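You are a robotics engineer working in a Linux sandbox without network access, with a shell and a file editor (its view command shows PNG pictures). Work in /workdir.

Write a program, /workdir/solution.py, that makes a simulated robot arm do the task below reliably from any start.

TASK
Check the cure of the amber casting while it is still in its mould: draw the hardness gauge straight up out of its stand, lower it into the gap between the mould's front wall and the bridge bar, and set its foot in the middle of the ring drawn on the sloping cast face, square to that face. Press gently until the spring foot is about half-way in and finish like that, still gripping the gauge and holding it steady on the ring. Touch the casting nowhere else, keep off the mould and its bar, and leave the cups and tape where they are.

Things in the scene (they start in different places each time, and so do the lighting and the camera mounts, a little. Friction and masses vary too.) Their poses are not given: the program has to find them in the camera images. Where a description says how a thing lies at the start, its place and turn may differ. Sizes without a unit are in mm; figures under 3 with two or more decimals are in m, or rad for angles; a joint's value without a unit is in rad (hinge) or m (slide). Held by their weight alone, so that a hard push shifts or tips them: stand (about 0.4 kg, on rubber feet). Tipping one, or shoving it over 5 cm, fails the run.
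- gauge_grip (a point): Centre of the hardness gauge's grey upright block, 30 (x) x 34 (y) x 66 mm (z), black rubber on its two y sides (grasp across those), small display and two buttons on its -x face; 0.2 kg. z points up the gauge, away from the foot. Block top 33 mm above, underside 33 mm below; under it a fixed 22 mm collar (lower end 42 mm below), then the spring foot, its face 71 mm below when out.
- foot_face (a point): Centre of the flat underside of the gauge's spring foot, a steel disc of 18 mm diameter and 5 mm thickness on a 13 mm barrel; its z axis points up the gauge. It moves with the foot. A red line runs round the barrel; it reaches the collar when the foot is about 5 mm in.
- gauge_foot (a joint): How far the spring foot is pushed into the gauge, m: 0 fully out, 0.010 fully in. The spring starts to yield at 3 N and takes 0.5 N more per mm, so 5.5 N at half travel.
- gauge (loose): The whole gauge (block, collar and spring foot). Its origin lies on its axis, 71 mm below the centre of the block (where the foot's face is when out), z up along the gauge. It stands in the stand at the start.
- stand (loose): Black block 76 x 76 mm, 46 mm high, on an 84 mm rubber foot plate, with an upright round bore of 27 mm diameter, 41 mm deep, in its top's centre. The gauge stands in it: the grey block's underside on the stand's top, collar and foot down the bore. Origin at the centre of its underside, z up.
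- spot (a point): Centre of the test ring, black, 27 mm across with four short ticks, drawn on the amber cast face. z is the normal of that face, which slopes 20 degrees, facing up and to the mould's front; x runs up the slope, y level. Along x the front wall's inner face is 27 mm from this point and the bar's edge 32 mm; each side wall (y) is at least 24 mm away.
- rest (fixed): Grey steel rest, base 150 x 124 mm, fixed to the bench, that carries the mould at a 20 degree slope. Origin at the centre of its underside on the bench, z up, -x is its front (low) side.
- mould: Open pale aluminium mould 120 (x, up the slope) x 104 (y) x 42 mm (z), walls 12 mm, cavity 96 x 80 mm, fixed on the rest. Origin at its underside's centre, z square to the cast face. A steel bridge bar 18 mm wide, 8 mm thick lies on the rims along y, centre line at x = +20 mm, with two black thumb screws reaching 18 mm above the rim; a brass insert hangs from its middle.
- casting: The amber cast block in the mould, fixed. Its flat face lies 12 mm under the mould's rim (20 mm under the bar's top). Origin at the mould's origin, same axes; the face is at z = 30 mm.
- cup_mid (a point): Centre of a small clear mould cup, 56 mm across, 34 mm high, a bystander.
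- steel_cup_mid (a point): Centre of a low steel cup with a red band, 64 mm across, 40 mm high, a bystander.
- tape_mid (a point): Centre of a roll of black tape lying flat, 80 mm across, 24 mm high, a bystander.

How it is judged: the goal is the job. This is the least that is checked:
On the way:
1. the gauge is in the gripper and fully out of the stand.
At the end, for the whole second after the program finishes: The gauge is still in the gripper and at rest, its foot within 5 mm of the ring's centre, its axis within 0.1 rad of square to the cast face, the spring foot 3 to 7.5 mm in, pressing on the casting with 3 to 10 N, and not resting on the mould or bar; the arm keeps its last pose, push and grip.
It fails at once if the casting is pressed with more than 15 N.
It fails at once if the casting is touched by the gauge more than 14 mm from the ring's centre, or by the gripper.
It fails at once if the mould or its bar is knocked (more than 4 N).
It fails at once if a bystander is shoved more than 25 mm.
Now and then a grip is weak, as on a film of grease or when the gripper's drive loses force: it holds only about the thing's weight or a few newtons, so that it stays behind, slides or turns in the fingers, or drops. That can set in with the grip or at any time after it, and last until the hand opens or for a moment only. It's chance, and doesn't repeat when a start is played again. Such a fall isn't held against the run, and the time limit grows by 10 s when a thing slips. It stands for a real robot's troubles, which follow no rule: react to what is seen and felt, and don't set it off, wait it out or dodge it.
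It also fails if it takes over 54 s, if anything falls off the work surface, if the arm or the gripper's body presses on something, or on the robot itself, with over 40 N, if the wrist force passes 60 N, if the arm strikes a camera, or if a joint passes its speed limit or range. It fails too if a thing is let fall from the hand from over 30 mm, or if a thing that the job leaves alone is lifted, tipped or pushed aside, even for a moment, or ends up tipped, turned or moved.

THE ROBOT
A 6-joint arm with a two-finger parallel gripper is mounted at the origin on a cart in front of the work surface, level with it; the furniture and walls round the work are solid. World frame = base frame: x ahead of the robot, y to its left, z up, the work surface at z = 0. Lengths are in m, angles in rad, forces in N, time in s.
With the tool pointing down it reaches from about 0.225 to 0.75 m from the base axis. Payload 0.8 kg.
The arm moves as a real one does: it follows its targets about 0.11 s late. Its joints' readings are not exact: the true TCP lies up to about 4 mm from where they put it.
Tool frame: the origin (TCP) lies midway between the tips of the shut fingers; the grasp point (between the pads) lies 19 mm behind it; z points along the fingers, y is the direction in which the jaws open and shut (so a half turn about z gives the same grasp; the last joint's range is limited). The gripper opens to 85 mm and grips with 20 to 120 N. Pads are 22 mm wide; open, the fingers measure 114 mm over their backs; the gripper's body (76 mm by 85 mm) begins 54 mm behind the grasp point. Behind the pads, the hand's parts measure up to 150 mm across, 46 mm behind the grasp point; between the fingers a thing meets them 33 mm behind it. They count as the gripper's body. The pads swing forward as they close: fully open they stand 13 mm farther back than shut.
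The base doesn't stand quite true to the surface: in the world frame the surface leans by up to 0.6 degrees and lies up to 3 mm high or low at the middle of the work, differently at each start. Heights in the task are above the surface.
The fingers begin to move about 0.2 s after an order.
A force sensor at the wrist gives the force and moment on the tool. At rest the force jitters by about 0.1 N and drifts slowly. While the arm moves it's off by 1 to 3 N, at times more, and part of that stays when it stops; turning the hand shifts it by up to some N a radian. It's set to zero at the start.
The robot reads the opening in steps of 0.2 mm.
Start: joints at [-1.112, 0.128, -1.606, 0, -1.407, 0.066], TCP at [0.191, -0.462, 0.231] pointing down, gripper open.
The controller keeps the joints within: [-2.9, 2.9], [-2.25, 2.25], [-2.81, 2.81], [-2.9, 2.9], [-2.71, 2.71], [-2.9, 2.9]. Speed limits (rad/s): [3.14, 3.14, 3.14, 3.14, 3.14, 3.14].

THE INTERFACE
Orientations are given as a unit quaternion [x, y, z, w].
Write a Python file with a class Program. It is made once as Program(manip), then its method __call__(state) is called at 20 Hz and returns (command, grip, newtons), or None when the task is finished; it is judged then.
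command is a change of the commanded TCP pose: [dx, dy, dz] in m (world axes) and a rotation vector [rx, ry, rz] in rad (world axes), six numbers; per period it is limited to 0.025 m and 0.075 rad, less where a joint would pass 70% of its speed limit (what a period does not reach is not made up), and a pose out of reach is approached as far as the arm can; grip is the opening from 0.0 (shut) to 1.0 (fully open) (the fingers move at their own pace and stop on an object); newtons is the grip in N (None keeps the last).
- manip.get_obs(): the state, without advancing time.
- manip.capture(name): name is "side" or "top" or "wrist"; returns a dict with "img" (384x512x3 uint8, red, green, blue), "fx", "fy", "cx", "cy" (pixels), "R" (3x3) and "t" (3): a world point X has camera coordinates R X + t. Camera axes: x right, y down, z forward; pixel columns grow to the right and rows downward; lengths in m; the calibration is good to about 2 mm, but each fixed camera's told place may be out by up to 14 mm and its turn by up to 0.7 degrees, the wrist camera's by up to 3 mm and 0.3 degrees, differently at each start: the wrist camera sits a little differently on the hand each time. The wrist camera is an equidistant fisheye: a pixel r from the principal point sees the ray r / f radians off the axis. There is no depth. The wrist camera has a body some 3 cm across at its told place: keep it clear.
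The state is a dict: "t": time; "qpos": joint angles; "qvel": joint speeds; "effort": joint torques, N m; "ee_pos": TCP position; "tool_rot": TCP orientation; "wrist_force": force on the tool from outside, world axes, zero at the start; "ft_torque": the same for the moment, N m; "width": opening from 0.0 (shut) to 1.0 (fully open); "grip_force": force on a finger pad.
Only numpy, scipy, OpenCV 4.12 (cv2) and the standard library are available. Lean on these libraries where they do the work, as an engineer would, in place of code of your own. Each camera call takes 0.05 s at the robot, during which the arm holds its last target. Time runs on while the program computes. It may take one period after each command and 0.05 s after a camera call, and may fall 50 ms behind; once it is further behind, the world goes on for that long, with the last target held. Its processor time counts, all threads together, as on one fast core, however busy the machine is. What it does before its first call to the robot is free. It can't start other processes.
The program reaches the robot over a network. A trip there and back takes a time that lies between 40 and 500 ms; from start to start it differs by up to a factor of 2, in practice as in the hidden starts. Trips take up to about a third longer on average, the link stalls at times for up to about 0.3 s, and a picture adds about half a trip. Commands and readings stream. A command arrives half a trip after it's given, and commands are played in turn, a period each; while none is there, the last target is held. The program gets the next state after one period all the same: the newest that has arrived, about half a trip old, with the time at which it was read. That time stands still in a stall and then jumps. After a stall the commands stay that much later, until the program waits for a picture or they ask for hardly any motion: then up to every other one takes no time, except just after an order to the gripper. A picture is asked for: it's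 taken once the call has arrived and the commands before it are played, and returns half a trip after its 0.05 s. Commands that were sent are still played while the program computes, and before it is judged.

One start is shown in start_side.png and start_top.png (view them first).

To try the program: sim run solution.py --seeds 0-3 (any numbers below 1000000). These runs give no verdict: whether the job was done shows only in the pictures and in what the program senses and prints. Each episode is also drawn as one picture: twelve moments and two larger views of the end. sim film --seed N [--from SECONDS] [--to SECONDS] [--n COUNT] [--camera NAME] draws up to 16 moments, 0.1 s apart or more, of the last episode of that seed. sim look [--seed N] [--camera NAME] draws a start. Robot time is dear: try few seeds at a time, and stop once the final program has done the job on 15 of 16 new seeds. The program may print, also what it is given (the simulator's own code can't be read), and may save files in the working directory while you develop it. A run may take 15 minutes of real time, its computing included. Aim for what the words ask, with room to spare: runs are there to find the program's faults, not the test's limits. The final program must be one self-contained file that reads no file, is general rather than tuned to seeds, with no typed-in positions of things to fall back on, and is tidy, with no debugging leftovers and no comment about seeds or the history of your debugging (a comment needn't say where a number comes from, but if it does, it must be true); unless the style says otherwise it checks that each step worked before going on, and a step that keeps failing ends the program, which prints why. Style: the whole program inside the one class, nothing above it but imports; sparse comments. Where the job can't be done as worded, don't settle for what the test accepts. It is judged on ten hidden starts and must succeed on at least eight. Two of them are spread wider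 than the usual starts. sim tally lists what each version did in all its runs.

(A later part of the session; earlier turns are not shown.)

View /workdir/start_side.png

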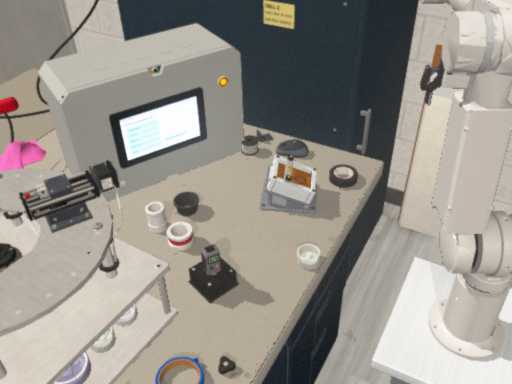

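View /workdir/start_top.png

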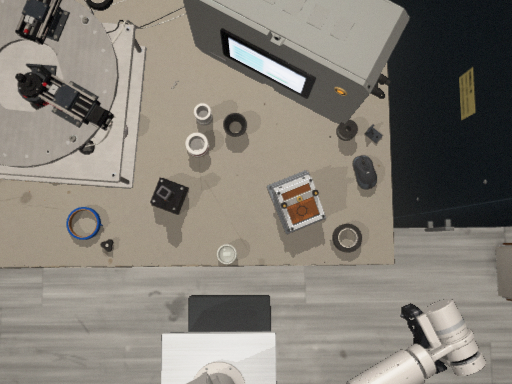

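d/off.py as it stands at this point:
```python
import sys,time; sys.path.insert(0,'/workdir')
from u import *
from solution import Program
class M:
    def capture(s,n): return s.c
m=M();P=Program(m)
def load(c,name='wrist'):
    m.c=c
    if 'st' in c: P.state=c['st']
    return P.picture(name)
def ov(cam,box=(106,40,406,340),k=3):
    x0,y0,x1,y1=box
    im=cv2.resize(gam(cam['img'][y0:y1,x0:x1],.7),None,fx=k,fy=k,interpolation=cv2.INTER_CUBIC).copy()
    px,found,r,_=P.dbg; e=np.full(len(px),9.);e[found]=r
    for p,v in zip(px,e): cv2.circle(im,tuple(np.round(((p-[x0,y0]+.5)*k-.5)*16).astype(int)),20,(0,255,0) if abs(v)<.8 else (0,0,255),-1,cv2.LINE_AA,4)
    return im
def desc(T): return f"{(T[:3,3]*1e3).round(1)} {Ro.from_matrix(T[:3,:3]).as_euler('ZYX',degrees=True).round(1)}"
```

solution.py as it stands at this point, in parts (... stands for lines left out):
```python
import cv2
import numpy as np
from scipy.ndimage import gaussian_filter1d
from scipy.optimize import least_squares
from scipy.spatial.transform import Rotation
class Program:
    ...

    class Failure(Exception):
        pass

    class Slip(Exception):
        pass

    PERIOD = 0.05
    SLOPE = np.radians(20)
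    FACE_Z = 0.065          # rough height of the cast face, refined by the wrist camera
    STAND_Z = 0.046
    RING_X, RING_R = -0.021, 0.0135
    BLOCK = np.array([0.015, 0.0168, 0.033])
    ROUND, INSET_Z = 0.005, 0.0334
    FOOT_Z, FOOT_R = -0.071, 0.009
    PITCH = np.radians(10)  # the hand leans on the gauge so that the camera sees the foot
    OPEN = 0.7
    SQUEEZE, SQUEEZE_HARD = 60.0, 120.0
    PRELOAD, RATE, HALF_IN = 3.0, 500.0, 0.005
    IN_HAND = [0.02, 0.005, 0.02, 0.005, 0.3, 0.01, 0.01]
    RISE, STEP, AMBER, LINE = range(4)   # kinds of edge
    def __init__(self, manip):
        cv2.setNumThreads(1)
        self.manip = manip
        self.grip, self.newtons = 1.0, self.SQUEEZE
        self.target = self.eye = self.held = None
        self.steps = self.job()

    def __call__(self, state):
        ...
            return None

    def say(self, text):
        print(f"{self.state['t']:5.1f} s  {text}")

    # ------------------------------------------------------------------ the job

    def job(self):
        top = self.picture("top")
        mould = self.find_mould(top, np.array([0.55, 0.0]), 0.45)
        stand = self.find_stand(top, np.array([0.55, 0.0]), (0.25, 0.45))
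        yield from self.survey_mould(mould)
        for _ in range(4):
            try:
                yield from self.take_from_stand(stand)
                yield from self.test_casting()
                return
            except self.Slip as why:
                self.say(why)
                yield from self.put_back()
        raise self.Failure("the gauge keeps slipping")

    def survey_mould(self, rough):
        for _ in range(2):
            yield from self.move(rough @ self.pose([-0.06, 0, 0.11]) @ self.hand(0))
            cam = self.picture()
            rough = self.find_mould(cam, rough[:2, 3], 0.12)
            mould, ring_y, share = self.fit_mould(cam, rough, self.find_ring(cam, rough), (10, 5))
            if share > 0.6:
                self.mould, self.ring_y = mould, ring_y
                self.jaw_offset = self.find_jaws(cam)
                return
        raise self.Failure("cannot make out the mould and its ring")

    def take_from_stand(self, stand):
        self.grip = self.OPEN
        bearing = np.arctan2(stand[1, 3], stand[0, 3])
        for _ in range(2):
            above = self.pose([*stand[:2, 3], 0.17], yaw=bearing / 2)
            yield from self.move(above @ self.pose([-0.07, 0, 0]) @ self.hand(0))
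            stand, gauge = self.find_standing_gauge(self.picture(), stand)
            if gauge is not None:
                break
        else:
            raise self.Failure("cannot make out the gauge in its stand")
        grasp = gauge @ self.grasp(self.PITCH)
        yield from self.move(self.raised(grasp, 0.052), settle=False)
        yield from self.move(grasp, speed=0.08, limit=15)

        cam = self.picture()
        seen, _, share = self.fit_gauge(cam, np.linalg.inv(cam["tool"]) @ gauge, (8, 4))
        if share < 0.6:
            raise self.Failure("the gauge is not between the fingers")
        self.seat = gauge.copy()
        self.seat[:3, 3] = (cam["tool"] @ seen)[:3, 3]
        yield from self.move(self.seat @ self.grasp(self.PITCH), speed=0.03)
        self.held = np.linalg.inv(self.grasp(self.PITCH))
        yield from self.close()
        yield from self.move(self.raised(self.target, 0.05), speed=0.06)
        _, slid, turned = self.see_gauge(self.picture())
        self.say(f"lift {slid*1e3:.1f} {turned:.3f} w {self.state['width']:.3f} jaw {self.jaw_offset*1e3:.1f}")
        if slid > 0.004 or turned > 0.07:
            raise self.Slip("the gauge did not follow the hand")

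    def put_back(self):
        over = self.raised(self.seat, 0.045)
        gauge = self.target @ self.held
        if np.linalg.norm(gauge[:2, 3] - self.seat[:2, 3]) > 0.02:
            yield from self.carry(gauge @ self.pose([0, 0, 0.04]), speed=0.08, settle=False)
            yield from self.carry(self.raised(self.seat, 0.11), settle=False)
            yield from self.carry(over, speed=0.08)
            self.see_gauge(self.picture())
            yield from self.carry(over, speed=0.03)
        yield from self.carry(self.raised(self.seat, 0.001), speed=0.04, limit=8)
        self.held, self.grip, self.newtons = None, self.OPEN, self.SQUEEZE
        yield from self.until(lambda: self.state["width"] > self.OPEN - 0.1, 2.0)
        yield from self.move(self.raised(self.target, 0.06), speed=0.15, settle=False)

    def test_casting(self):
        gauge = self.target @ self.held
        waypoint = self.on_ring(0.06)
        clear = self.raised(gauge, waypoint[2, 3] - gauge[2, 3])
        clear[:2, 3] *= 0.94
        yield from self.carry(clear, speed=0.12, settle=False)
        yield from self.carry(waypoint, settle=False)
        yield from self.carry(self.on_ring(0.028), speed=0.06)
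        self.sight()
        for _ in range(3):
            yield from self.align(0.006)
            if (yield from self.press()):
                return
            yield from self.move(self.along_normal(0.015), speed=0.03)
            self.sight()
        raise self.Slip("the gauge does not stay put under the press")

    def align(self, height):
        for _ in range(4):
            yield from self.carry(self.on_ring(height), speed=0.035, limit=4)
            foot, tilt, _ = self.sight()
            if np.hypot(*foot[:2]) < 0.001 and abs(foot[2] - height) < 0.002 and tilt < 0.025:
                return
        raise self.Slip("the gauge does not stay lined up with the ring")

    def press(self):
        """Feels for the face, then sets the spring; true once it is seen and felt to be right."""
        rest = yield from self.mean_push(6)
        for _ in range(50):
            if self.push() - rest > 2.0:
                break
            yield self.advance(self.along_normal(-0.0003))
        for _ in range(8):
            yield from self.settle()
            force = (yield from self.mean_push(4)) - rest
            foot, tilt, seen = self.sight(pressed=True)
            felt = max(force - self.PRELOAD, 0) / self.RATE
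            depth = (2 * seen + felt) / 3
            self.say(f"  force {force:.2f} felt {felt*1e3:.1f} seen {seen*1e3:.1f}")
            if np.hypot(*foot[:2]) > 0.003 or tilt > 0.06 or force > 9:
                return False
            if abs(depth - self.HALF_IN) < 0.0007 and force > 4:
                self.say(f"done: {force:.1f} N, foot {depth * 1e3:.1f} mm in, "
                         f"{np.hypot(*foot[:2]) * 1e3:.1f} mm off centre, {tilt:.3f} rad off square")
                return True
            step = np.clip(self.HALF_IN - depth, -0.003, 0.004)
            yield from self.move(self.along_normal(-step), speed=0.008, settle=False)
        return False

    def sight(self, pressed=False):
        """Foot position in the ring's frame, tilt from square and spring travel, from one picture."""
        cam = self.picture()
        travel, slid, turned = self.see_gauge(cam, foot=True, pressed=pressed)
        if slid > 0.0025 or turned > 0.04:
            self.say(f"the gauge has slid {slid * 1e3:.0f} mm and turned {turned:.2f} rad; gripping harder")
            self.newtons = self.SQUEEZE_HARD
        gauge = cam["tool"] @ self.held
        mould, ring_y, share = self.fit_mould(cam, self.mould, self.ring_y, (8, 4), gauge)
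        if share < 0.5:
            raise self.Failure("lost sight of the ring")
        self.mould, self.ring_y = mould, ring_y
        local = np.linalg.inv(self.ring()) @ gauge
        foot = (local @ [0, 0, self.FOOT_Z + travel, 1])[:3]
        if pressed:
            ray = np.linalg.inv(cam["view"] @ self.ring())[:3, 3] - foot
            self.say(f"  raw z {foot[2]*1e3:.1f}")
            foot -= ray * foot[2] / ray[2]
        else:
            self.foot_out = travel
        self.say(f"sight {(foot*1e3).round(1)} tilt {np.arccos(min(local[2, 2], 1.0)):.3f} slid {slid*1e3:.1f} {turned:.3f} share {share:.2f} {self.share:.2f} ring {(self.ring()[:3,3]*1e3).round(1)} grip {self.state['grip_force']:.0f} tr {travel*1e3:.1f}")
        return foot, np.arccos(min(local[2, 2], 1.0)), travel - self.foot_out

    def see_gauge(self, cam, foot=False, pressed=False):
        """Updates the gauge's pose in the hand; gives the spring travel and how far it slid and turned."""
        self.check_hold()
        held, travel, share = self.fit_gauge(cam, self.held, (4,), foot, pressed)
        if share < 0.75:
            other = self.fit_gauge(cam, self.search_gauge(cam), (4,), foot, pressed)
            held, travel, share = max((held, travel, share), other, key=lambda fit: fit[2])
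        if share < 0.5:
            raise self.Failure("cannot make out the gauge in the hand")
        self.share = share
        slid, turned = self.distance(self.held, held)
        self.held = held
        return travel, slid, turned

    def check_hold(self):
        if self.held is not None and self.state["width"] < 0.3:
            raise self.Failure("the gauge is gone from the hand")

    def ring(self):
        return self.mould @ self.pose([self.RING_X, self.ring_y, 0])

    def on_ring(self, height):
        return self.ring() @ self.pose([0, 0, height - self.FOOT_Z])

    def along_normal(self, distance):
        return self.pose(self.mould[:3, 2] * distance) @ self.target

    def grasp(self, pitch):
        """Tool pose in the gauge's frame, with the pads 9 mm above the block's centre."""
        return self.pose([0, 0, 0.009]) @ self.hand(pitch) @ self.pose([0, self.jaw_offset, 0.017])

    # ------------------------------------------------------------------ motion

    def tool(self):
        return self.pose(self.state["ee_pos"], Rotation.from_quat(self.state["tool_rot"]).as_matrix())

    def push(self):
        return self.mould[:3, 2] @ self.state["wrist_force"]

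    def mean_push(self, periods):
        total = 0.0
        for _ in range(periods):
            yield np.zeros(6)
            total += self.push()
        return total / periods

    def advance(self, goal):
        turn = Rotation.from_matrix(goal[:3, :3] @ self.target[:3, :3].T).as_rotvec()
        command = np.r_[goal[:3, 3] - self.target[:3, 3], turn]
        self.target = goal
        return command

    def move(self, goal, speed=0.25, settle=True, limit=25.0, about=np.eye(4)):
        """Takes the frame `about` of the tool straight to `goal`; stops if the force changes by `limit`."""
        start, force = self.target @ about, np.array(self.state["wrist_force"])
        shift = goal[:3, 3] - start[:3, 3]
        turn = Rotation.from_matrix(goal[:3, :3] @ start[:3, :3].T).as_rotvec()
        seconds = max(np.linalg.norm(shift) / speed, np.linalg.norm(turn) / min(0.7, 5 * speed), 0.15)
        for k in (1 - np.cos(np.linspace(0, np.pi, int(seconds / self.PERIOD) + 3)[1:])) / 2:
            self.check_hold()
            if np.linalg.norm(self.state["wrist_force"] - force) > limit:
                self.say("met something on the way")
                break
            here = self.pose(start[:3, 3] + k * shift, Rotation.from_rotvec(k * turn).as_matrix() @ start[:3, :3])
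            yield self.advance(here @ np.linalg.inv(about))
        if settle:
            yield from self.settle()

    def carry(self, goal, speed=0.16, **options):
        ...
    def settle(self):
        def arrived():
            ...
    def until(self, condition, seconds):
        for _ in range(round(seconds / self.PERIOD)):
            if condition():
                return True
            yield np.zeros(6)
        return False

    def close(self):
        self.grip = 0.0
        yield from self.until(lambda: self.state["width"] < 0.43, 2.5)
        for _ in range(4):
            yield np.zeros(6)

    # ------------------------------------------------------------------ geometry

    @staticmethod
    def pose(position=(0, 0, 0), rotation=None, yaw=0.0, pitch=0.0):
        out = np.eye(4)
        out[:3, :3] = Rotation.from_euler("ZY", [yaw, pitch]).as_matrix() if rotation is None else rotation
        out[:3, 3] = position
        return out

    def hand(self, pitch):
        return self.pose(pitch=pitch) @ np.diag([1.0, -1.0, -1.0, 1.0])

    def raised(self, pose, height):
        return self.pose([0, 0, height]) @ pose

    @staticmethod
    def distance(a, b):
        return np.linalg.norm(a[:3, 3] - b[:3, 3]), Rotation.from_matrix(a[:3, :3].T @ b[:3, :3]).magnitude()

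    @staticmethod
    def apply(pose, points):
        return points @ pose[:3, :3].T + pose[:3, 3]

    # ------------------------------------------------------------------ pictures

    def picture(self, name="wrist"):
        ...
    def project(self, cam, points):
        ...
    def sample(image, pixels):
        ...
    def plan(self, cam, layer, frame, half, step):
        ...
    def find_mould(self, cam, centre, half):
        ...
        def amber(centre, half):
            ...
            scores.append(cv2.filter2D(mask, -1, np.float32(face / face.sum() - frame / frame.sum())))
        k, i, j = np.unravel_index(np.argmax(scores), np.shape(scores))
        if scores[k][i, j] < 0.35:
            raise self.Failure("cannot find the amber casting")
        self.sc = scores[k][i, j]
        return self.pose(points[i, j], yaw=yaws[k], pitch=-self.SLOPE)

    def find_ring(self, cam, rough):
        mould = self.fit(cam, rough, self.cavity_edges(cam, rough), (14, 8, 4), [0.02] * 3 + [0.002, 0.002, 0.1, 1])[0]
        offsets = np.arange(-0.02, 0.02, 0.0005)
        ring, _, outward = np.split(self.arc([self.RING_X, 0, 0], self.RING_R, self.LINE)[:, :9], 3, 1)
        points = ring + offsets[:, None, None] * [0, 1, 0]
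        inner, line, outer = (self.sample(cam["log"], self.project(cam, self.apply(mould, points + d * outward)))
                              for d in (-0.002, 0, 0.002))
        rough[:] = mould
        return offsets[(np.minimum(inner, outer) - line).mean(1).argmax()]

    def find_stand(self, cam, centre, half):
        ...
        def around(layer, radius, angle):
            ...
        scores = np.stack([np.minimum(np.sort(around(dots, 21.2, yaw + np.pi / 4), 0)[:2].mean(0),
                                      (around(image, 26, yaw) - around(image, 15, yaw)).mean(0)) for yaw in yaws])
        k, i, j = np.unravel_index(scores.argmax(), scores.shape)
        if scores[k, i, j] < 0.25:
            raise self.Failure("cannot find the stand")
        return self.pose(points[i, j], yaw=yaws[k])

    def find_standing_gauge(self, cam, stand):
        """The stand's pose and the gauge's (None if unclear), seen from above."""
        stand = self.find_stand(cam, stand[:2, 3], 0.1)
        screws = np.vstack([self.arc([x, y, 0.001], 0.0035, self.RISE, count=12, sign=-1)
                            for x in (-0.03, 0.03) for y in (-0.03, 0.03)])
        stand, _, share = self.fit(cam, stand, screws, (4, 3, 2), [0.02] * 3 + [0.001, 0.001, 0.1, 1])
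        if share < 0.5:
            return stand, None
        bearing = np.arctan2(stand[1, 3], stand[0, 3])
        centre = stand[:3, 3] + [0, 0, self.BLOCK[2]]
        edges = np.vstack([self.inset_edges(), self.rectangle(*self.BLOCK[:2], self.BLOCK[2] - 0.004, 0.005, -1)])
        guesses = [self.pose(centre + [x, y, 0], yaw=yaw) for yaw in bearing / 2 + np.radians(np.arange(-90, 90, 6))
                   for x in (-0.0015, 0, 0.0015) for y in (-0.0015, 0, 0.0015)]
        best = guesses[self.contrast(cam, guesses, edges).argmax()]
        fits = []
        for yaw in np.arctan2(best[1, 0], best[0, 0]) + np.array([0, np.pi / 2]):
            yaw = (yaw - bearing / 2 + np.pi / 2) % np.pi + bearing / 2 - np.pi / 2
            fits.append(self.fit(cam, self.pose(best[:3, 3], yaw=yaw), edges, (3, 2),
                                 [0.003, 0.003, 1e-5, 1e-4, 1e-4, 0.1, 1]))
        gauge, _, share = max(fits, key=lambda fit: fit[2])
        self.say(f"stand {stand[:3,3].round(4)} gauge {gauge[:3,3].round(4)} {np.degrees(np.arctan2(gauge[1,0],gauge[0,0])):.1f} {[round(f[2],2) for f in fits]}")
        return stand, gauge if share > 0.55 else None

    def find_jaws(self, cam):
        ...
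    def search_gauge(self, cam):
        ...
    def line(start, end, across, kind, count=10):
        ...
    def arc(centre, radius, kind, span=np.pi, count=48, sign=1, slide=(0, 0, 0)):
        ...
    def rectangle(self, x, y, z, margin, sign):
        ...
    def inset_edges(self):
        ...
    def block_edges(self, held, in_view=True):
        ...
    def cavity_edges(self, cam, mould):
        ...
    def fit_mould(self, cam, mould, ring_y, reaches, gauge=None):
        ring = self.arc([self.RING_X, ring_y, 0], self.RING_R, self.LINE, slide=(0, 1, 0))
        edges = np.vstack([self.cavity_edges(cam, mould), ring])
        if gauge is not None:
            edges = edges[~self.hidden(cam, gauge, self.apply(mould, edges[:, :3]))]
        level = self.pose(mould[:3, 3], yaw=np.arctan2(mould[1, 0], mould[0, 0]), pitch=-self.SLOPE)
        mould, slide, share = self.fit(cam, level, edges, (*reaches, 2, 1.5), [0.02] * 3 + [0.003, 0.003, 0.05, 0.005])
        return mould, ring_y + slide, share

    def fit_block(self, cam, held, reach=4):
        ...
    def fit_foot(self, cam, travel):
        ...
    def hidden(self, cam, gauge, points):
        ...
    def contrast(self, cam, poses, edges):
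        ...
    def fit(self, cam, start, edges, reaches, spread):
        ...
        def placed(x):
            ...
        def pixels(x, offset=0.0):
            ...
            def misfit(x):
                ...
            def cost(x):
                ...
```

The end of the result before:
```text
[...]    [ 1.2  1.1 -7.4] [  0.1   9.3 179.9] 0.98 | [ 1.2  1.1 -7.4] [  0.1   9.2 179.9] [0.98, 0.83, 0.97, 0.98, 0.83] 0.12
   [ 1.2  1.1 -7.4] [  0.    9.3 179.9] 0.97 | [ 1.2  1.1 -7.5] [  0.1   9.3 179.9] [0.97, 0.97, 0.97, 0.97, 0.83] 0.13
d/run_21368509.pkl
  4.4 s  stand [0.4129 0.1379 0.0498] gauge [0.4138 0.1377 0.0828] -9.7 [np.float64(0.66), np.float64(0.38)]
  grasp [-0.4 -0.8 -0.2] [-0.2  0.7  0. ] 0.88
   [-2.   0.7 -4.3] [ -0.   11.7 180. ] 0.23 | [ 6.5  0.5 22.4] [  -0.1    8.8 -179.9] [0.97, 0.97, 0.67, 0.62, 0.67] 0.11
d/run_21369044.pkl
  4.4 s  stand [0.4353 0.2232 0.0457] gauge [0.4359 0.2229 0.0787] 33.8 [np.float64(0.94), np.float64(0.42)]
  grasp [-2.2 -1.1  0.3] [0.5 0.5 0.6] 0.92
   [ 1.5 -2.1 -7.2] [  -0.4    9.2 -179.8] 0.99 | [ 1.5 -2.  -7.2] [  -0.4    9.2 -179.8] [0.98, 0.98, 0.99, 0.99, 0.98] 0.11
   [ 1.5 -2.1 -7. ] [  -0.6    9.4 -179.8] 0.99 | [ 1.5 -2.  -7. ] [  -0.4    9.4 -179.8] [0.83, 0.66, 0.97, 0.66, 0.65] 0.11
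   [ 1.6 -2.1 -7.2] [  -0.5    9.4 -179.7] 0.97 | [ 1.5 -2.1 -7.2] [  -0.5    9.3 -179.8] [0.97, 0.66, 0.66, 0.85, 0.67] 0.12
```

```bash
cd /workdir; cat > d/t7.py <<'E'
from off import *
import glob
P.say=lambda t:0
ims=[]
for f in sorted(glob.glob('d/run_*.pkl')):
    r=pickle.load(open(f,'rb'));S=r['shots'];P.eye=None
    top=load(S[0],'top');st=P.find_stand(top,np.array([.55,0]),(.25,.45));cam=load(S[1])
    cam=load(S[2]);s,g=P.find_standing_gauge(cam,st)
    edges = np.vstack([P.inset_edges(), P.rectangle(*P.BLOCK[:2], P.BLOCK[2] - 0.004, 0.005, -1)])
    P.fit(cam,g,edges,(2,),[1e-6]*7);px,fo,rr,e=P.dbg;z=np.full(len(px),np.nan);z[fo]=-rr
    print(np.array([np.nanmedian(a) for a in np.split(z,8)]).round(2))
    ims.append(gam(rect(cam,g[:3,3]+[0,0,.033],g[:3,:3],.035,.0002)))
cv2.imwrite('d/a.png',np.vstack([np.hstack(ims[:5]),np.hstack(ims[5:10])]))
E
python3 d/t7.py
```

View /workdir/d/a.png

```text
[ 0.   -0.   -0.    0.    0.75  0.    0.5   0.12]
[ 0.    0.   -0.   -0.    1.25  0.5   0.75  0.25]
[-0.    0.12  0.    0.    0.88  0.38  0.87  0.25]
[-0.    0.    0.    0.    1.5   0.75  1.    0.75]
[0.25 0.25 0.25 0.25 1.38 1.   1.   0.5 ]
[0.25 0.25 0.25 0.25 1.25 1.   1.5  1.  ]
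[ 0.    0.   -0.    0.25  0.75  1.    1.25  0.75]
[-0.    0.    0.   -0.    1.25  0.5   1.25  0.75]
[-0.    0.    0.    0.    0.75  0.75  1.    0.75]
[ 0.    0.   -0.   -0.    1.25  0.87  1.    0.75]
[-0.    0.    0.   -0.    0.75  0.5   0.37  0.  ]
```

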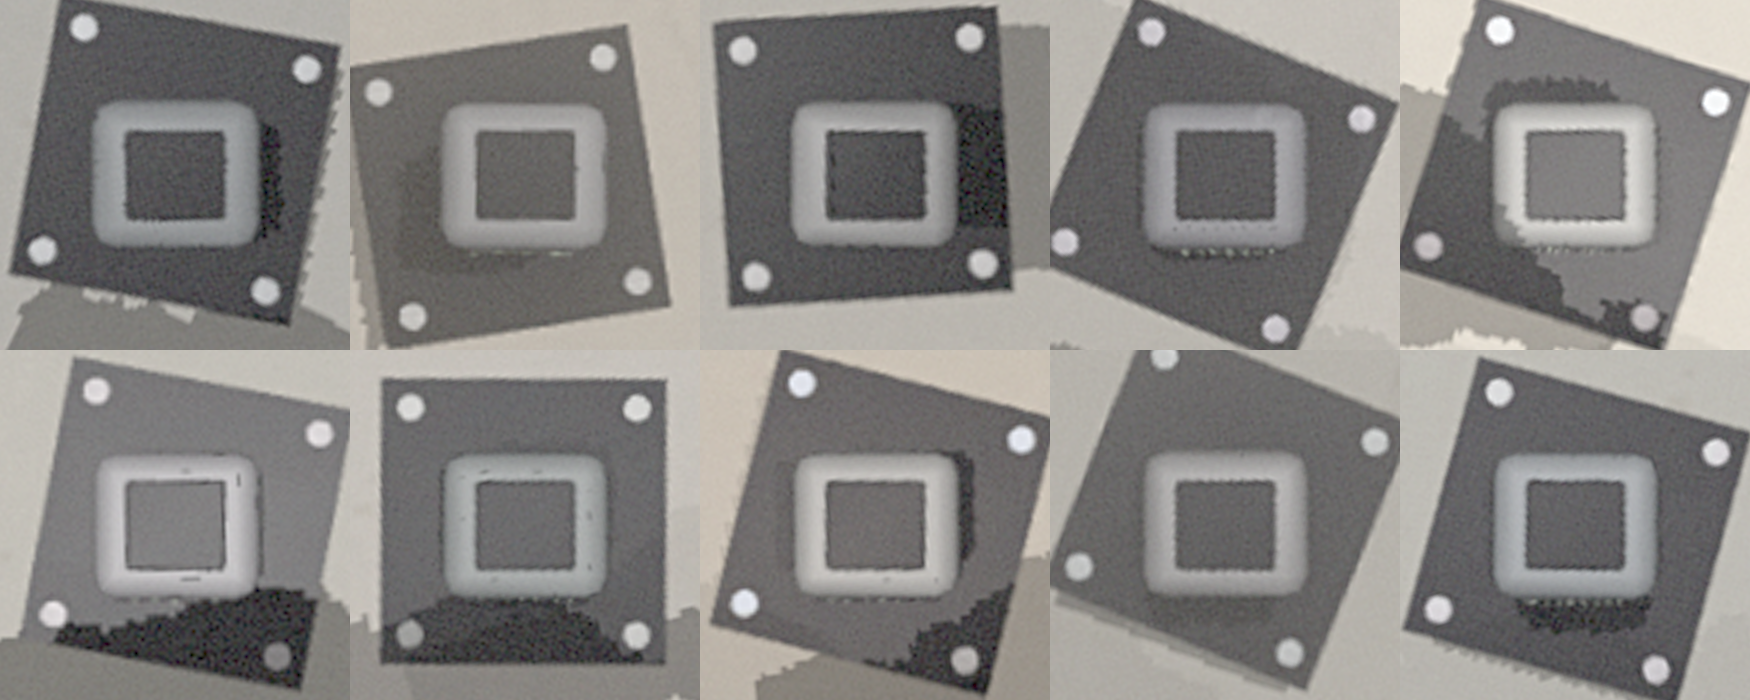

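```bash
cd /workdir; python3 - <<'E'
s=open('solution.py').read()
s=s.replace("self.rectangle(*self.BLOCK[:2], self.BLOCK[2] - 0.004, 0.005, -1)","self.rectangle(0.0144, 0.0163, 0.029, 0.005, -1)")
s=s.replace("""        self.target = self.eye = self.held = None
""","""        self.target = self.eye = self.held = None
        self.loosened = False
""")
s=s.replace("""    PERIOD = 0.05""","""    class Lost(Exception):
        pass

    PERIOD = 0.05""")
a=s.index('    def job(');b=s.index('    def ring(self)')
s=s[:a]+'''    def job(self):
        top = self.picture("top")
        self.stand = self.find_stand(top, (0.55, 0.0), (0.25, 0.45))
        yield from self.survey_mould(self.find_mould(top, (0.55, 0.0), 0.45))
        for _ in range(4):
            try:
                try:
                    yield from self.take_from_stand()
                    yield from self.test_casting()
                    return
                except self.Slip as why:
                    self.say(f"{why}; putting it back for a new grip")
                    yield from self.put_back()
            except self.Lost as why:
                self.say(why)
                yield from self.let_go()
        raise self.Failure("the gauge keeps slipping")

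    def survey_mould(self, mould):
        for _ in range(2):
            yield from self.move(mould @ self.pose([-0.06, 0, 0.11]) @ self.hand(0))
            cam = self.picture()
            mould = self.find_mould(cam, mould[:2, 3], 0.12)
            mould = self.fit(cam, mould, self.cavity_edges(cam, mould), (14, 8, 4), self.ON_REST)[0]
            self.mould, self.ring_y, share = self.fit_mould(cam, mould, self.find_ring(cam, mould), (4,))
            if share > 0.75:
                self.jaw_offset = self.find_jaws(cam)
                return
        raise self.Failure("cannot make out the mould and its ring")

    def take_from_stand(self):
        self.grip = self.OPEN
        for _ in range(2):
            above = self.pose([*self.stand[:2, 3], 0.17], yaw=self.bearing(self.stand) / 2)
            yield from self.move(above @ self.pose([-0.07, 0, 0]) @ self.hand(0))
            self.stand, gauge = self.find_standing_gauge(self.picture())
            if gauge is not None:
                break
        else:
            raise self.Failure("cannot make out the gauge in its stand")
        grasp = self.grasp(self.PITCH)
        yield from self.move(self.raised(gauge @ grasp, 0.052), settle=False)
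        yield from self.move(gauge @ grasp, speed=0.06, limit=10)

        cam = self.picture()
        seen, share = self.fit_block(cam, np.linalg.inv(cam["tool"]) @ gauge, 8)
        if share < 0.6:
            raise self.Lost("the gauge is not between the fingers")
        shift = self.pose((cam["tool"] @ seen)[:3, 3] - gauge[:3, 3])
        self.seat = shift @ self.pose([*self.stand[:2, 3], gauge[2, 3]], gauge[:3, :3])
        yield from self.move(shift @ gauge @ grasp, speed=0.03)
        yield from self.close(np.linalg.inv(grasp))

        yield from self.move(self.raised(self.target, 0.05), speed=0.05, stop=lambda: self.loosened)
        slid, turned = self.see_gauge(self.picture())
        self.say(f"lift {slid*1e3:.1f} {turned:.3f} w {self.state['width']:.3f} jaw {self.jaw_offset*1e3:.1f}")
        if self.loosened or slid > 0.003 or turned > 0.06:
            raise self.Slip("the gauge slipped on the way out of the stand")

    def put_back(self):
        gauge = self.target @ self.held
        if np.linalg.norm(gauge[:2, 3] - self.seat[:2, 3]) > 0.02:
            yield from self.ferry(self.raised(self.seat, 0.06))
            self.see_gauge(self.picture())
        height = (self.target @ self.held)[2, 3] - self.seat[2, 3]
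        yield from self.carry(self.raised(self.seat, np.clip(height, 0.001, 0.045)), speed=0.04)
        yield from self.carry(self.raised(self.seat, 0.001), speed=0.03, limit=6)
        if (self.target @ self.held)[2, 3] - self.seat[2, 3] > 0.012:
            raise self.Failure("the gauge does not go back into its stand")
        yield from self.let_go()

    def let_go(self):
        self.held, self.grip = None, self.OPEN
        yield from self.until(lambda: self.state["width"] > self.OPEN - 0.1, 2.0)
        yield from self.move(self.raised(self.target, max(0.14 - self.target[2, 3], 0)), speed=0.15, settle=False)

    def ferry(self, goal):
        """Carries the gauge to `goal` at a height that clears the mould."""
        height = self.on_ring(0.075)[2, 3]
        start, end = (self.raised(pose, height - pose[2, 3]) for pose in (self.target @ self.held, goal))
        start[:2, 3] *= 0.95    # in towards the base, away from the clutter behind the work
        yield from self.carry(start, speed=0.12, settle=False)
        yield from self.carry(end, settle=False)
        yield from self.carry(goal, speed=0.1)

    def test_casting(self):
        yield from self.ferry(self.on_ring(0.075))
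        self.see_gauge(self.picture())
        self.require_good_grip()
        yield from self.carry(self.on_ring(0.028), speed=0.06, limit=4)
        self.sight()
        for _ in range(3):
            yield from self.align(0.006)
            if (yield from self.press()):
                return
            yield from self.move(self.along_normal(0.02), speed=0.03)
            self.sight()
        raise self.Slip("the gauge does not stay put under the press")

    def require_good_grip(self):
        if self.state["grip_force"] < 0.6 * self.SQUEEZE:
            raise self.Slip("the grip has gone weak")
        slid, turned = self.distance(self.held, np.linalg.inv(self.grasp(self.PITCH + 0.05)))
        if slid > 0.02 or turned > 0.22:
            raise self.Slip("the gauge has moved too far in the fingers")

    def align(self, height):
        for _ in range(4):
            self.require_good_grip()
            yield from self.carry(self.on_ring(height), speed=0.025, limit=2.5)
            foot, tilt, _ = self.sight()
            if np.hypot(*foot[:2]) < 0.0012 and abs(foot[2] - height) < 0.0025 and tilt < 0.025:
                return
        raise self.Slip("the gauge does not stay lined up with the ring")

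    def press(self):
        """Feels for the face, then sets the spring; true once it is seen and felt to be right."""
        rest = yield from self.mean_push(6)
        for _ in range(40):
            if self.push() - rest > 2.0:
                break
            yield self.advance(self.along_normal(-0.0003))
        for _ in range(10):
            yield from self.settle()
            foot, tilt, seen = self.sight(pressed=True)
            force = (yield from self.mean_push(4)) - rest
            felt = max(force - self.PRELOAD, 0) / self.RATE
            depth, off = (2 * seen + felt) / 3, np.hypot(*foot[:2])
            self.say(f"  force {force:.2f} felt {felt*1e3:.1f} seen {seen*1e3:.1f}")
            if off > 0.003 or tilt > 0.06 or force > 9:
                return False
            if abs(depth - self.HALF_IN) < 0.0007 and abs(seen - felt) < 0.003:
                self.say(f"done: {force:.1f} N, foot {depth * 1e3:.1f} mm in, "
                         f"{off * 1e3:.1f} mm off centre, {tilt:.3f} rad off square")
                return True
            step = np.clip(self.HALF_IN - depth, -0.003, 0.004)
            yield from self.move(self.along_normal(-step), speed=0.008, settle=False)
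        return False

    def sight(self, pressed=False):
        """Foot position in the ring's frame, tilt from square and spring travel, from one picture."""
        cam = self.picture()
        slid, turned = self.see_gauge(cam)
        self.held, travel = self.fit_foot(cam, self.HALF_IN if pressed else 0.0)
        gauge = cam["tool"] @ self.held
        self.mould, self.ring_y, share = self.fit_mould(cam, self.mould, self.ring_y, (8, 4), gauge)
        if share < 0.5:
            raise self.Failure("lost sight of the ring")
        local = np.linalg.inv(self.ring()) @ gauge
        foot = self.apply(local, np.array([0, 0, self.FOOT_Z + travel * pressed]))
        if pressed:    # the foot lies where its line of sight meets the face
            ray = np.linalg.inv(cam["view"] @ self.ring())[:3, 3] - foot
            foot -= ray * foot[2] / ray[2]
        else:
            self.foot_out = np.clip(travel, -0.002, 0.002)
        self.say(f"sight {(foot*1e3).round(1)} tilt {np.arccos(min(local[2, 2], 1.0)):.3f} slid {slid*1e3:.1f} {turned:.3f} share {share:.2f} {self.share:.2f} grip {self.state['grip_force']:.0f} tr {travel*1e3:.1f}")
        return foot, np.arccos(min(local[2, 2], 1.0)), travel - self.foot_out

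    def see_gauge(self, cam):
        """Updates the gauge's pose in the hand; gives how far it has slid and turned."""
        self.check_hold()
        fits = [self.fit_block(cam, self.held)]
        if fits[0][1] < 0.88:
            fits += [self.fit_block(cam, guess) for guess in self.search_gauge(cam)]
        held, share = max(fits, key=lambda fit: fit[1])
        if share < 0.55:
            raise self.Failure("cannot make out the gauge in the hand")
        self.share = share
        slid, turned = self.distance(self.held, held)
        self.held = held
        if slid > 0.003 or turned > 0.06:
            self.tighten(f"the gauge has slid {slid * 1e3:.0f} mm and turned {turned:.2f} rad")
        return slid, turned

    def check_hold(self):
        if self.held is None:
            return
        if self.state["width"] < 0.25:
            raise self.Lost("the gauge is gone from the hand")
        if self.state["grip_force"] < 0.6 * self.SQUEEZE and not self.loosened:
            self.tighten("the pads have lost force")

    def tighten(self, why):
        self.say(f"{why}; gripping harder")
        self.loosened, self.newtons = True, self.SQUEEZE_HARD

'''+s[b:]
s=s.replace("""settle=True, limit=25.0, about=np.eye(4)):
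        \"\"\"Takes the frame `about` of the tool straight to `goal`; stops if the force changes by `limit`.\"\"\"""","""settle=True, limit=20.0, about=np.eye(4), stop=lambda: False):
        \"\"\"Takes the frame `about` of the tool straight to `goal`; stops if held back by `limit` newtons.\"\"\"""")
s=s.replace("""            if np.linalg.norm(self.state["wrist_force"] - force) > limit:
                self.say("met something on the way")
                break
""","""            if (force - self.state["wrist_force"]) @ shift > limit * np.linalg.norm(shift) or stop():
                self.say("stopped on the way")
                break
""")
s=s.replace('''    def close(self):
        self.grip = 0.0
        yield from self.until(lambda: self.state["width"] < 0.43, 2.5)
        for _ in range(4):
            yield np.zeros(6)
''','''    def close(self, held):
        self.grip, self.newtons, self.loosened = 0.0, self.SQUEEZE, False
        yield from self.until(lambda: self.state["width"] < 0.43, 2.5)
        for _ in range(4):
            yield np.zeros(6)
        self.held = held
        self.check_hold()
''')
s=s.replace('''        mould = self.fit(cam, rough, self.cavity_edges(cam, rough), (14, 8, 4), [0.02] * 3 + [0.002, 0.002, 0.1, 1])[0]
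''','').replace("def find_ring(self, cam, rough):","def find_ring(self, cam, mould):").replace("        rough[:] = mould\n","")
s=s.replace("[0.02] * 3 + [0.003, 0.003, 0.05, 0.005]","self.ON_REST").replace("    IN_HAND =","    ON_REST = [0.02, 0.02, 0.02, 0.003, 0.003, 0.1, 0.005]\n    IN_HAND =")
s=s.replace("def find_standing_gauge(self, cam, stand):","def find_standing_gauge(self, cam):").replace("stand = self.find_stand(cam, stand[:2, 3], 0.1)","stand = self.find_stand(cam, self.stand[:2, 3], 0.1)").replace("bearing = np.arctan2(stand[1, 3], stand[0, 3])","bearing = self.bearing(stand)")
s=s.replace('''    @staticmethod
    def distance(''','''    @staticmethod
    def bearing(pose):
        return np.arctan2(pose[1, 3], pose[0, 3])

    @staticmethod
    def distance(''')
s=s.replace("[round(f[2],2) for f in fits]","[round(float(f[2]),2) for f in fits]").replace("gauge if share > 0.55","gauge if share > 0.6")
open('solution.py','w').write(s)
E
cat solution.py d/wrap.txt > dev.py; sim run dev.py --seeds 3-4 | grep -v drawn;  sim run dev.py --seeds 11-20 | grep -v drawn
```

```text
seed 3: ran (19.42 s, 0.43 s of it while the program computed)
  peaks (forces smoothed over 0.04 s; joint_speed as a share of its limit): {'wrist_N': 3.6, 'joint_speed': 0.42}
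  printed:
      4.4 s  stand [0.5188 0.1466 0.0425] gauge [0.5185 0.1463 0.0755] 4.5 [0.99, 0.44]
      8.7 s  lift 0.5 0.005 w 0.390 jaw -0.2
     13.5 s  sight [-0.8  0.3 28.3] tilt 0.011 slid 0.6 0.011 share 0.96 0.97 grip 60 tr -0.9
     14.8 s  sight [ 0.2 -0.   5.8] tilt 0.003 slid 0.3 0.003 share 0.97 0.91 grip 60 tr -0.3
     16.6 s  sight [-0.2 -0.1  0. ] tilt 0.002 slid 0.2 0.004 share 0.97 0.93 grip 60 tr 1.2
     16.9 s    force 3.79 felt 1.6 seen 1.5
     17.6 s  sight [-0.2 -0.1  0. ] tilt 0.003 slid 0.1 0.002 share 0.98 0.85 grip 60 tr 5.0
     18.1 s    force 5.64 felt 5.3 seen 5.3
     18.1 s  done: 5.6 N, foot 5.3 mm in, 0.2 mm off centre, 0.003 rad off square
    /workdir/d/run_21397988.pkl
seed 4: ran (19.52 s, 0.23 s of it while the program computed)
  peaks (forces smoothed over 0.04 s; joint_speed as a share of its limit): {'wrist_N': 3.66, 'joint_speed': 0.29}
  printed:
      4.2 s  stand [0.4866 0.1721 0.0437] gauge [0.4874 0.1723 0.0767] 45.8 [1.0, 0.31]
      9.1 s  lift 0.5 0.015 w 0.390 jaw 0.0
     13.7 s  sight [ 0.6  0.4 27.8] tilt 0.001 slid 0.0 0.001 share 0.99 0.93 grip 60 tr -0.6
     15.0 s  sight [-0.3  0.1  6. ] tilt 0.003 slid 0.1 0.002 share 0.96 0.98 grip 60 tr -1.0
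     16.9 s  sight [-0.1  0.3  0. ] tilt 0.002 slid 0.1 0.001 share 0.98 0.95 grip 60 tr 0.8
     17.2 s    force 4.14 felt 2.3 seen 1.8
     17.9 s  sight [-0.1  0.2  0. ] tilt 0.002 slid 0.1 0.002 share 0.99 0.95 grip 60 tr 4.2
     18.2 s    force 5.50 felt 5.0 seen 5.2
     18.2 s  done: 5.5 N, foot 5.1 mm in, 0.2 mm off centre, 0.002 rad off square
    /workdir/d/run_21397974.pkl
2 run
seed 11: ran (18.52 s, 0.27 s of it while the program computed)
  peaks (forces smoothed over 0.04 s; joint_speed as a share of its limit): {'wrist_N': 3.45, 'joint_speed': 0.38}
  printed:
      4.6 s  stand [0.4209 0.0991 0.0394] gauge [0.421  0.0995 0.0724] -23.7 [1.0, 0.36]
      9.2 s  lift 1.1 0.003 w 0.390 jaw -0.5
     12.5 s  sight [ 0.7 -0.1 27.6] tilt 0.002 slid 0.0 0.001 share 1.00 0.99 grip 60 tr 0.9
     13.7 s  sight [-0.1 -0.5  6.5] tilt 0.004 slid 0.1 0.004 share 1.00 0.98 grip 60 tr -0.3
     16.0 s  sight [ 0.2 -0.3  0. ] tilt 0.002 slid 0.0 0.002 share 1.00 0.97 grip 60 tr 2.2
     16.3 s    force 4.52 felt 3.0 seen 2.5
     16.8 s  sight [ 0.2 -0.3  0. ] tilt 0.001 slid 0.1 0.001 share 1.00 0.99 grip 61 tr 4.7
     17.1 s    force 5.79 felt 5.6 seen 5.0
     17.1 s  done: 5.8 N, foot 5.2 mm in, 0.4 mm off centre, 0.001 rad off square
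    /workdir/d/run_21401212.pkl
seed 12: ran (18.88 s, 0.29 s of it while the program computed)
  peaks (forces smoothed over 0.04 s; joint_speed as a share of its limit): {'wrist_N': 3.58, 'joint_speed': 0.31}
  printed:
      4.1 s  stand [0.5466 0.0929 0.0456] gauge [0.5465 0.0932 0.0786] -32.2 [1.0, 0.45]
      8.9 s  lift 0.7 0.003 w 0.390 jaw 0.2
     13.0 s  sight [ 0.4  0.  28.6] tilt 0.002 slid 0.1 0.002 share 1.00 0.97 grip 60 tr -0.3
     14.3 s  sight [ 0.3 -0.1  6.3] tilt 0.001 slid 0.1 0.002 share 1.00 0.98 grip 60 tr -0.6
     16.1 s  sight [ 0.3 -0.2  0. ] tilt 0.001 slid 0.1 0.002 share 1.00 0.98 grip 60 tr 0.7
     16.5 s    force 4.01 felt 2.0 seen 1.3
     17.2 s  sight [ 0.3 -0.2  0. ] tilt 0.002 slid 0.0 0.001 share 1.00 0.98 grip 60 tr 4.2
     17.5 s    force 5.31 felt 4.6 seen 4.9
     17.5 s  done: 5.3 N, foot 4.8 mm in, 0.3 mm off centre, 0.002 rad off square
    /workdir/d/run_21401309.pkl
seed 13: ran (18.32 s, 0.26 s of it while the program computed)
  peaks (forces smoothed over 0.04 s; joint_speed as a share of its limit): {'wrist_N': 3.77, 'joint_speed': 0.44}
  printed:
      3.9 s  stand [0.4423 0.0716 0.0467] gauge [0.4427 0.0717 0.0797] 2.5 [0.97, 0.38]
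      8.2 s  lift 0.2 0.014 w 0.390 jaw -1.5
     12.5 s  sight [-0.2  0.  28. ] tilt 0.003 slid 0.0 0.001 share 0.98 0.95 grip 60 tr -1.1
     13.8 s  sight [0.  0.1 6.1] tilt 0.001 slid 0.2 0.001 share 0.95 0.99 grip 60 tr -1.1
     15.6 s  sight [-0.1  0.   0. ] tilt 0.002 slid 0.0 0.001 share 0.91 0.98 grip 60 tr 0.3
     15.9 s    force 3.75 felt 1.5 seen 1.5
     16.6 s  sight [-0.1  0.   0. ] tilt 0.001 slid 0.0 0.001 share 0.87 0.99 grip 60 tr 4.1
     17.0 s    force 5.47 felt 4.9 seen 5.3
     17.0 s  done: 5.5 N, foot 5.2 mm in, 0.1 mm off centre, 0.001 rad off square
    /workdir/d/run_21401331.pkl
seed 14: ran (10.22 s, 0.35 s of it while the program computed)
  peaks (forces smoothed over 0.04 s; joint_speed as a share of its limit): {'wrist_N': 5.02, 'joint_speed': 0.5}
  printed:
      4.5 s  stand [0.5873 0.0991 0.0432] gauge [0.5872 0.0993 0.0762] 9.5 [0.94, 0.39]
      8.7 s  giving up: cannot make out the gauge in the hand
    /workdir/d/run_21400244.pkl
seed 15: ran (18.24 s, 0.26 s of it while the program computed)
  peaks (forces smoothed over 0.04 s; joint_speed as a share of its limit): {'wrist_N': 3.71, 'joint_speed': 0.43}
  printed:
      3.9 s  stand [0.4985 0.0366 0.0439] gauge [0.4989 0.036  0.0769] -5.5 [0.91, 0.33]
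      8.3 s  lift 0.4 0.012 w 0.390 jaw 3.0
     12.3 s  sight [-0.2  0.5 26.9] tilt 0.003 slid 0.1 0.003 share 0.97 0.99 grip 60 tr -0.6
     13.6 s  sight [-0.3  0.   6.1] tilt 0.003 slid 0.1 0.002 share 0.93 0.98 grip 60 tr -1.0
     15.5 s  sight [0.3 0.1 0. ] tilt 0.001 slid 0.1 0.001 share 0.91 0.98 grip 60 tr 0.7
     15.9 s    force 3.81 felt 1.6 seen 1.7
     16.6 s  sight [0.4 0.  0. ] tilt 0.001 slid 0.1 0.001 share 0.87 0.98 grip 60 tr 4.1
     16.9 s    force 5.46 felt 4.9 seen 5.0
     16.9 s  done: 5.5 N, foot 5.0 mm in, 0.4 mm off centre, 0.001 rad off square
    /workdir/d/run_21403052.pkl
seed 16: ran (18.22 s, 0.23 s of it while the program computed)
  peaks (forces smoothed over 0.04 s; joint_speed as a share of its limit): {'wrist_N': 3.74, 'joint_speed': 0.37}
  printed:
      4.1 s  stand [0.5516 0.1366 0.0463] gauge [0.552  0.1371 0.0793] 3.3 [1.0, 0.4]
      8.4 s  lift 0.4 0.015 w 0.390 jaw 0.8
     12.4 s  sight [ 0.   0.1 27.8] tilt 0.000 slid 0.1 0.002 share 1.00 0.91 grip 60 tr -0.3
     13.7 s  sight [-0.2 -0.   6.1] tilt 0.001 slid 0.2 0.001 share 0.93 0.93 grip 60 tr -0.8
     15.5 s  sight [-0.3 -0.   0. ] tilt 0.001 slid 0.2 0.001 share 0.95 0.95 grip 60 tr 1.4
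     15.7 s    force 3.61 felt 1.2 seen 2.3
     16.5 s  sight [-0.3 -0.1  0. ] tilt 0.001 slid 0.1 0.002 share 0.92 0.95 grip 60 tr 4.5
     16.9 s    force 5.19 felt 4.4 seen 5.4
     16.9 s  done: 5.2 N, foot 5.1 mm in, 0.3 mm off centre, 0.001 rad off square
    /workdir/d/run_21404164.pkl
seed 17: ran (21.02 s, 0.28 s of it while the program computed)
  peaks (forces smoothed over 0.04 s; joint_speed as a share of its limit): {'wrist_N': 4.31, 'joint_speed': 0.38}
  printed:
      4.8 s  stand [0.4173 0.2021 0.0487] gauge [0.4174 0.2018 0.0817] 1.1 [0.96, 0.3]
      9.4 s  lift 0.4 0.005 w 0.390 jaw 0.8
     14.8 s  sight [-0.1  0.1 27.9] tilt 0.001 slid 0.0 0.002 share 1.00 0.98 grip 60 tr 0.8
     16.2 s  sight [-0.4 -0.2  5.9] tilt 0.003 slid 0.1 0.001 share 0.99 0.95 grip 60 tr 0.3
     18.1 s  sight [-0.7 -0.1  0. ] tilt 0.004 slid 0.0 0.002 share 1.00 0.98 grip 60 tr 1.4
     18.5 s    force 3.70 felt 1.4 seen 1.2
     19.2 s  sight [-0.4 -0.1 -0. ] tilt 0.006 slid 0.1 0.003 share 0.97 0.98 grip 60 tr 4.7
     19.6 s    force 5.50 felt 5.0 seen 4.4
     19.6 s  done: 5.5 N, foot 4.6 mm in, 0.4 mm off centre, 0.006 rad off square
    /workdir/d/run_21404227.pkl
seed 18: ran (18.87 s, 0.28 s of it while the program computed)
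  peaks (forces smoothed over 0.04 s; joint_speed as a share of its limit): {'wrist_N': 3.79, 'joint_speed': 0.4}
  printed:
      4.4 s  stand [0.5637 0.0959 0.0474] gauge [0.5633 0.0959 0.0804] 10.3 [0.74, 0.29]
      8.7 s  lift 0.6 0.003 w 0.390 jaw -0.2
     12.9 s  sight [-0.3  0.1 27.8] tilt 0.001 slid 0.0 0.002 share 0.95 0.97 grip 60 tr -0.3
     14.3 s  sight [-0.2  0.   6.2] tilt 0.001 slid 0.1 0.001 share 1.00 0.94 grip 60 tr -0.7
     16.0 s  sight [ 0.2 -0.   0. ] tilt 0.001 slid 0.1 0.001 share 0.99 0.97 grip 60 tr 0.2
     16.4 s    force 4.09 felt 2.2 seen 0.9
     17.2 s  sight [0.1 0.1 0. ] tilt 0.001 slid 0.2 0.002 share 0.99 0.99 grip 60 tr 4.5
     17.5 s    force 6.01 felt 6.0 seen 5.1
     17.5 s  done: 6.0 N, foot 5.4 mm in, 0.2 mm off centre, 0.001 rad off square
    /workdir/d/run_21404002.pkl
seed 19: ran (20.27 s, 0.26 s of it while the program computed)
  peaks (forces smoothed over 0.04 s; joint_speed as a share of its limit): {'wrist_N': 4.1, 'joint_speed': 0.42}
  printed:
      4.7 s  stand [0.4777 0.1652 0.0445] gauge [0.4771 0.1649 0.0775] 34.6 [1.0, 0.38]
      9.5 s  lift 0.4 0.003 w 0.390 jaw 2.0
     13.8 s  sight [ 0.2  0.2 28.1] tilt 0.003 slid 0.1 0.002 share 1.00 0.95 grip 60 tr -0.6
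     15.3 s  sight [-0.  -0.1  6.1] tilt 0.000 slid 0.0 0.002 share 1.00 0.94 grip 60 tr -0.9
     17.5 s  sight [0.2 0.  0. ] tilt 0.001 slid 0.0 0.001 share 0.99 0.92 grip 60 tr 1.3
     17.9 s    force 3.91 felt 1.8 seen 2.2
     18.5 s  sight [ 0.2 -0.   0. ] tilt 0.001 slid 0.0 0.001 share 1.00 0.94 grip 60 tr 4.3
     18.9 s    force 5.46 felt 4.9 seen 5.3
     18.9 s  done: 5.5 N, foot 5.1 mm in, 0.2 mm off centre, 0.001 rad off square
    /workdir/d/run_21405553.pkl
seed 20: ran (18.62 s, 0.22 s of it while the program computed)
  peaks (forces smoothed over 0.04 s; joint_speed as a share of its limit): {'wrist_N': 4.26, 'joint_speed': 0.3}
  printed:
      4.0 s  stand [0.4789 0.1022 0.044 ] gauge [0.4789 0.1027 0.077 ] -12.2 [0.88, 0.29]
      8.6 s  lift 0.4 0.002 w 0.390 jaw 0.0
     12.6 s  sight [-0.4  0.2 27.6] tilt 0.002 slid 0.1 0.001 share 1.00 0.97 grip 60 tr 0.0
     14.0 s  sight [-0.2  0.2  6.1] tilt 0.000 slid 0.0 0.001 share 1.00 0.95 grip 60 tr -0.2
     15.8 s  sight [-0.4 -0.   0. ] tilt 0.004 slid 0.1 0.004 share 0.95 0.97 grip 60 tr 0.4
     16.2 s    force 4.25 felt 2.5 seen 0.7
     16.9 s  sight [-0.4  0.   0. ] tilt 0.003 slid 0.1 0.001 share 0.98 0.95 grip 60 tr 4.6
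     17.3 s    force 5.75 felt 5.5 seen 4.8
     17.3 s  done: 5.8 N, foot 5.0 mm in, 0.4 mm off centre, 0.003 rad off square
    /workdir/d/run_21406299.pkl
10 run
```

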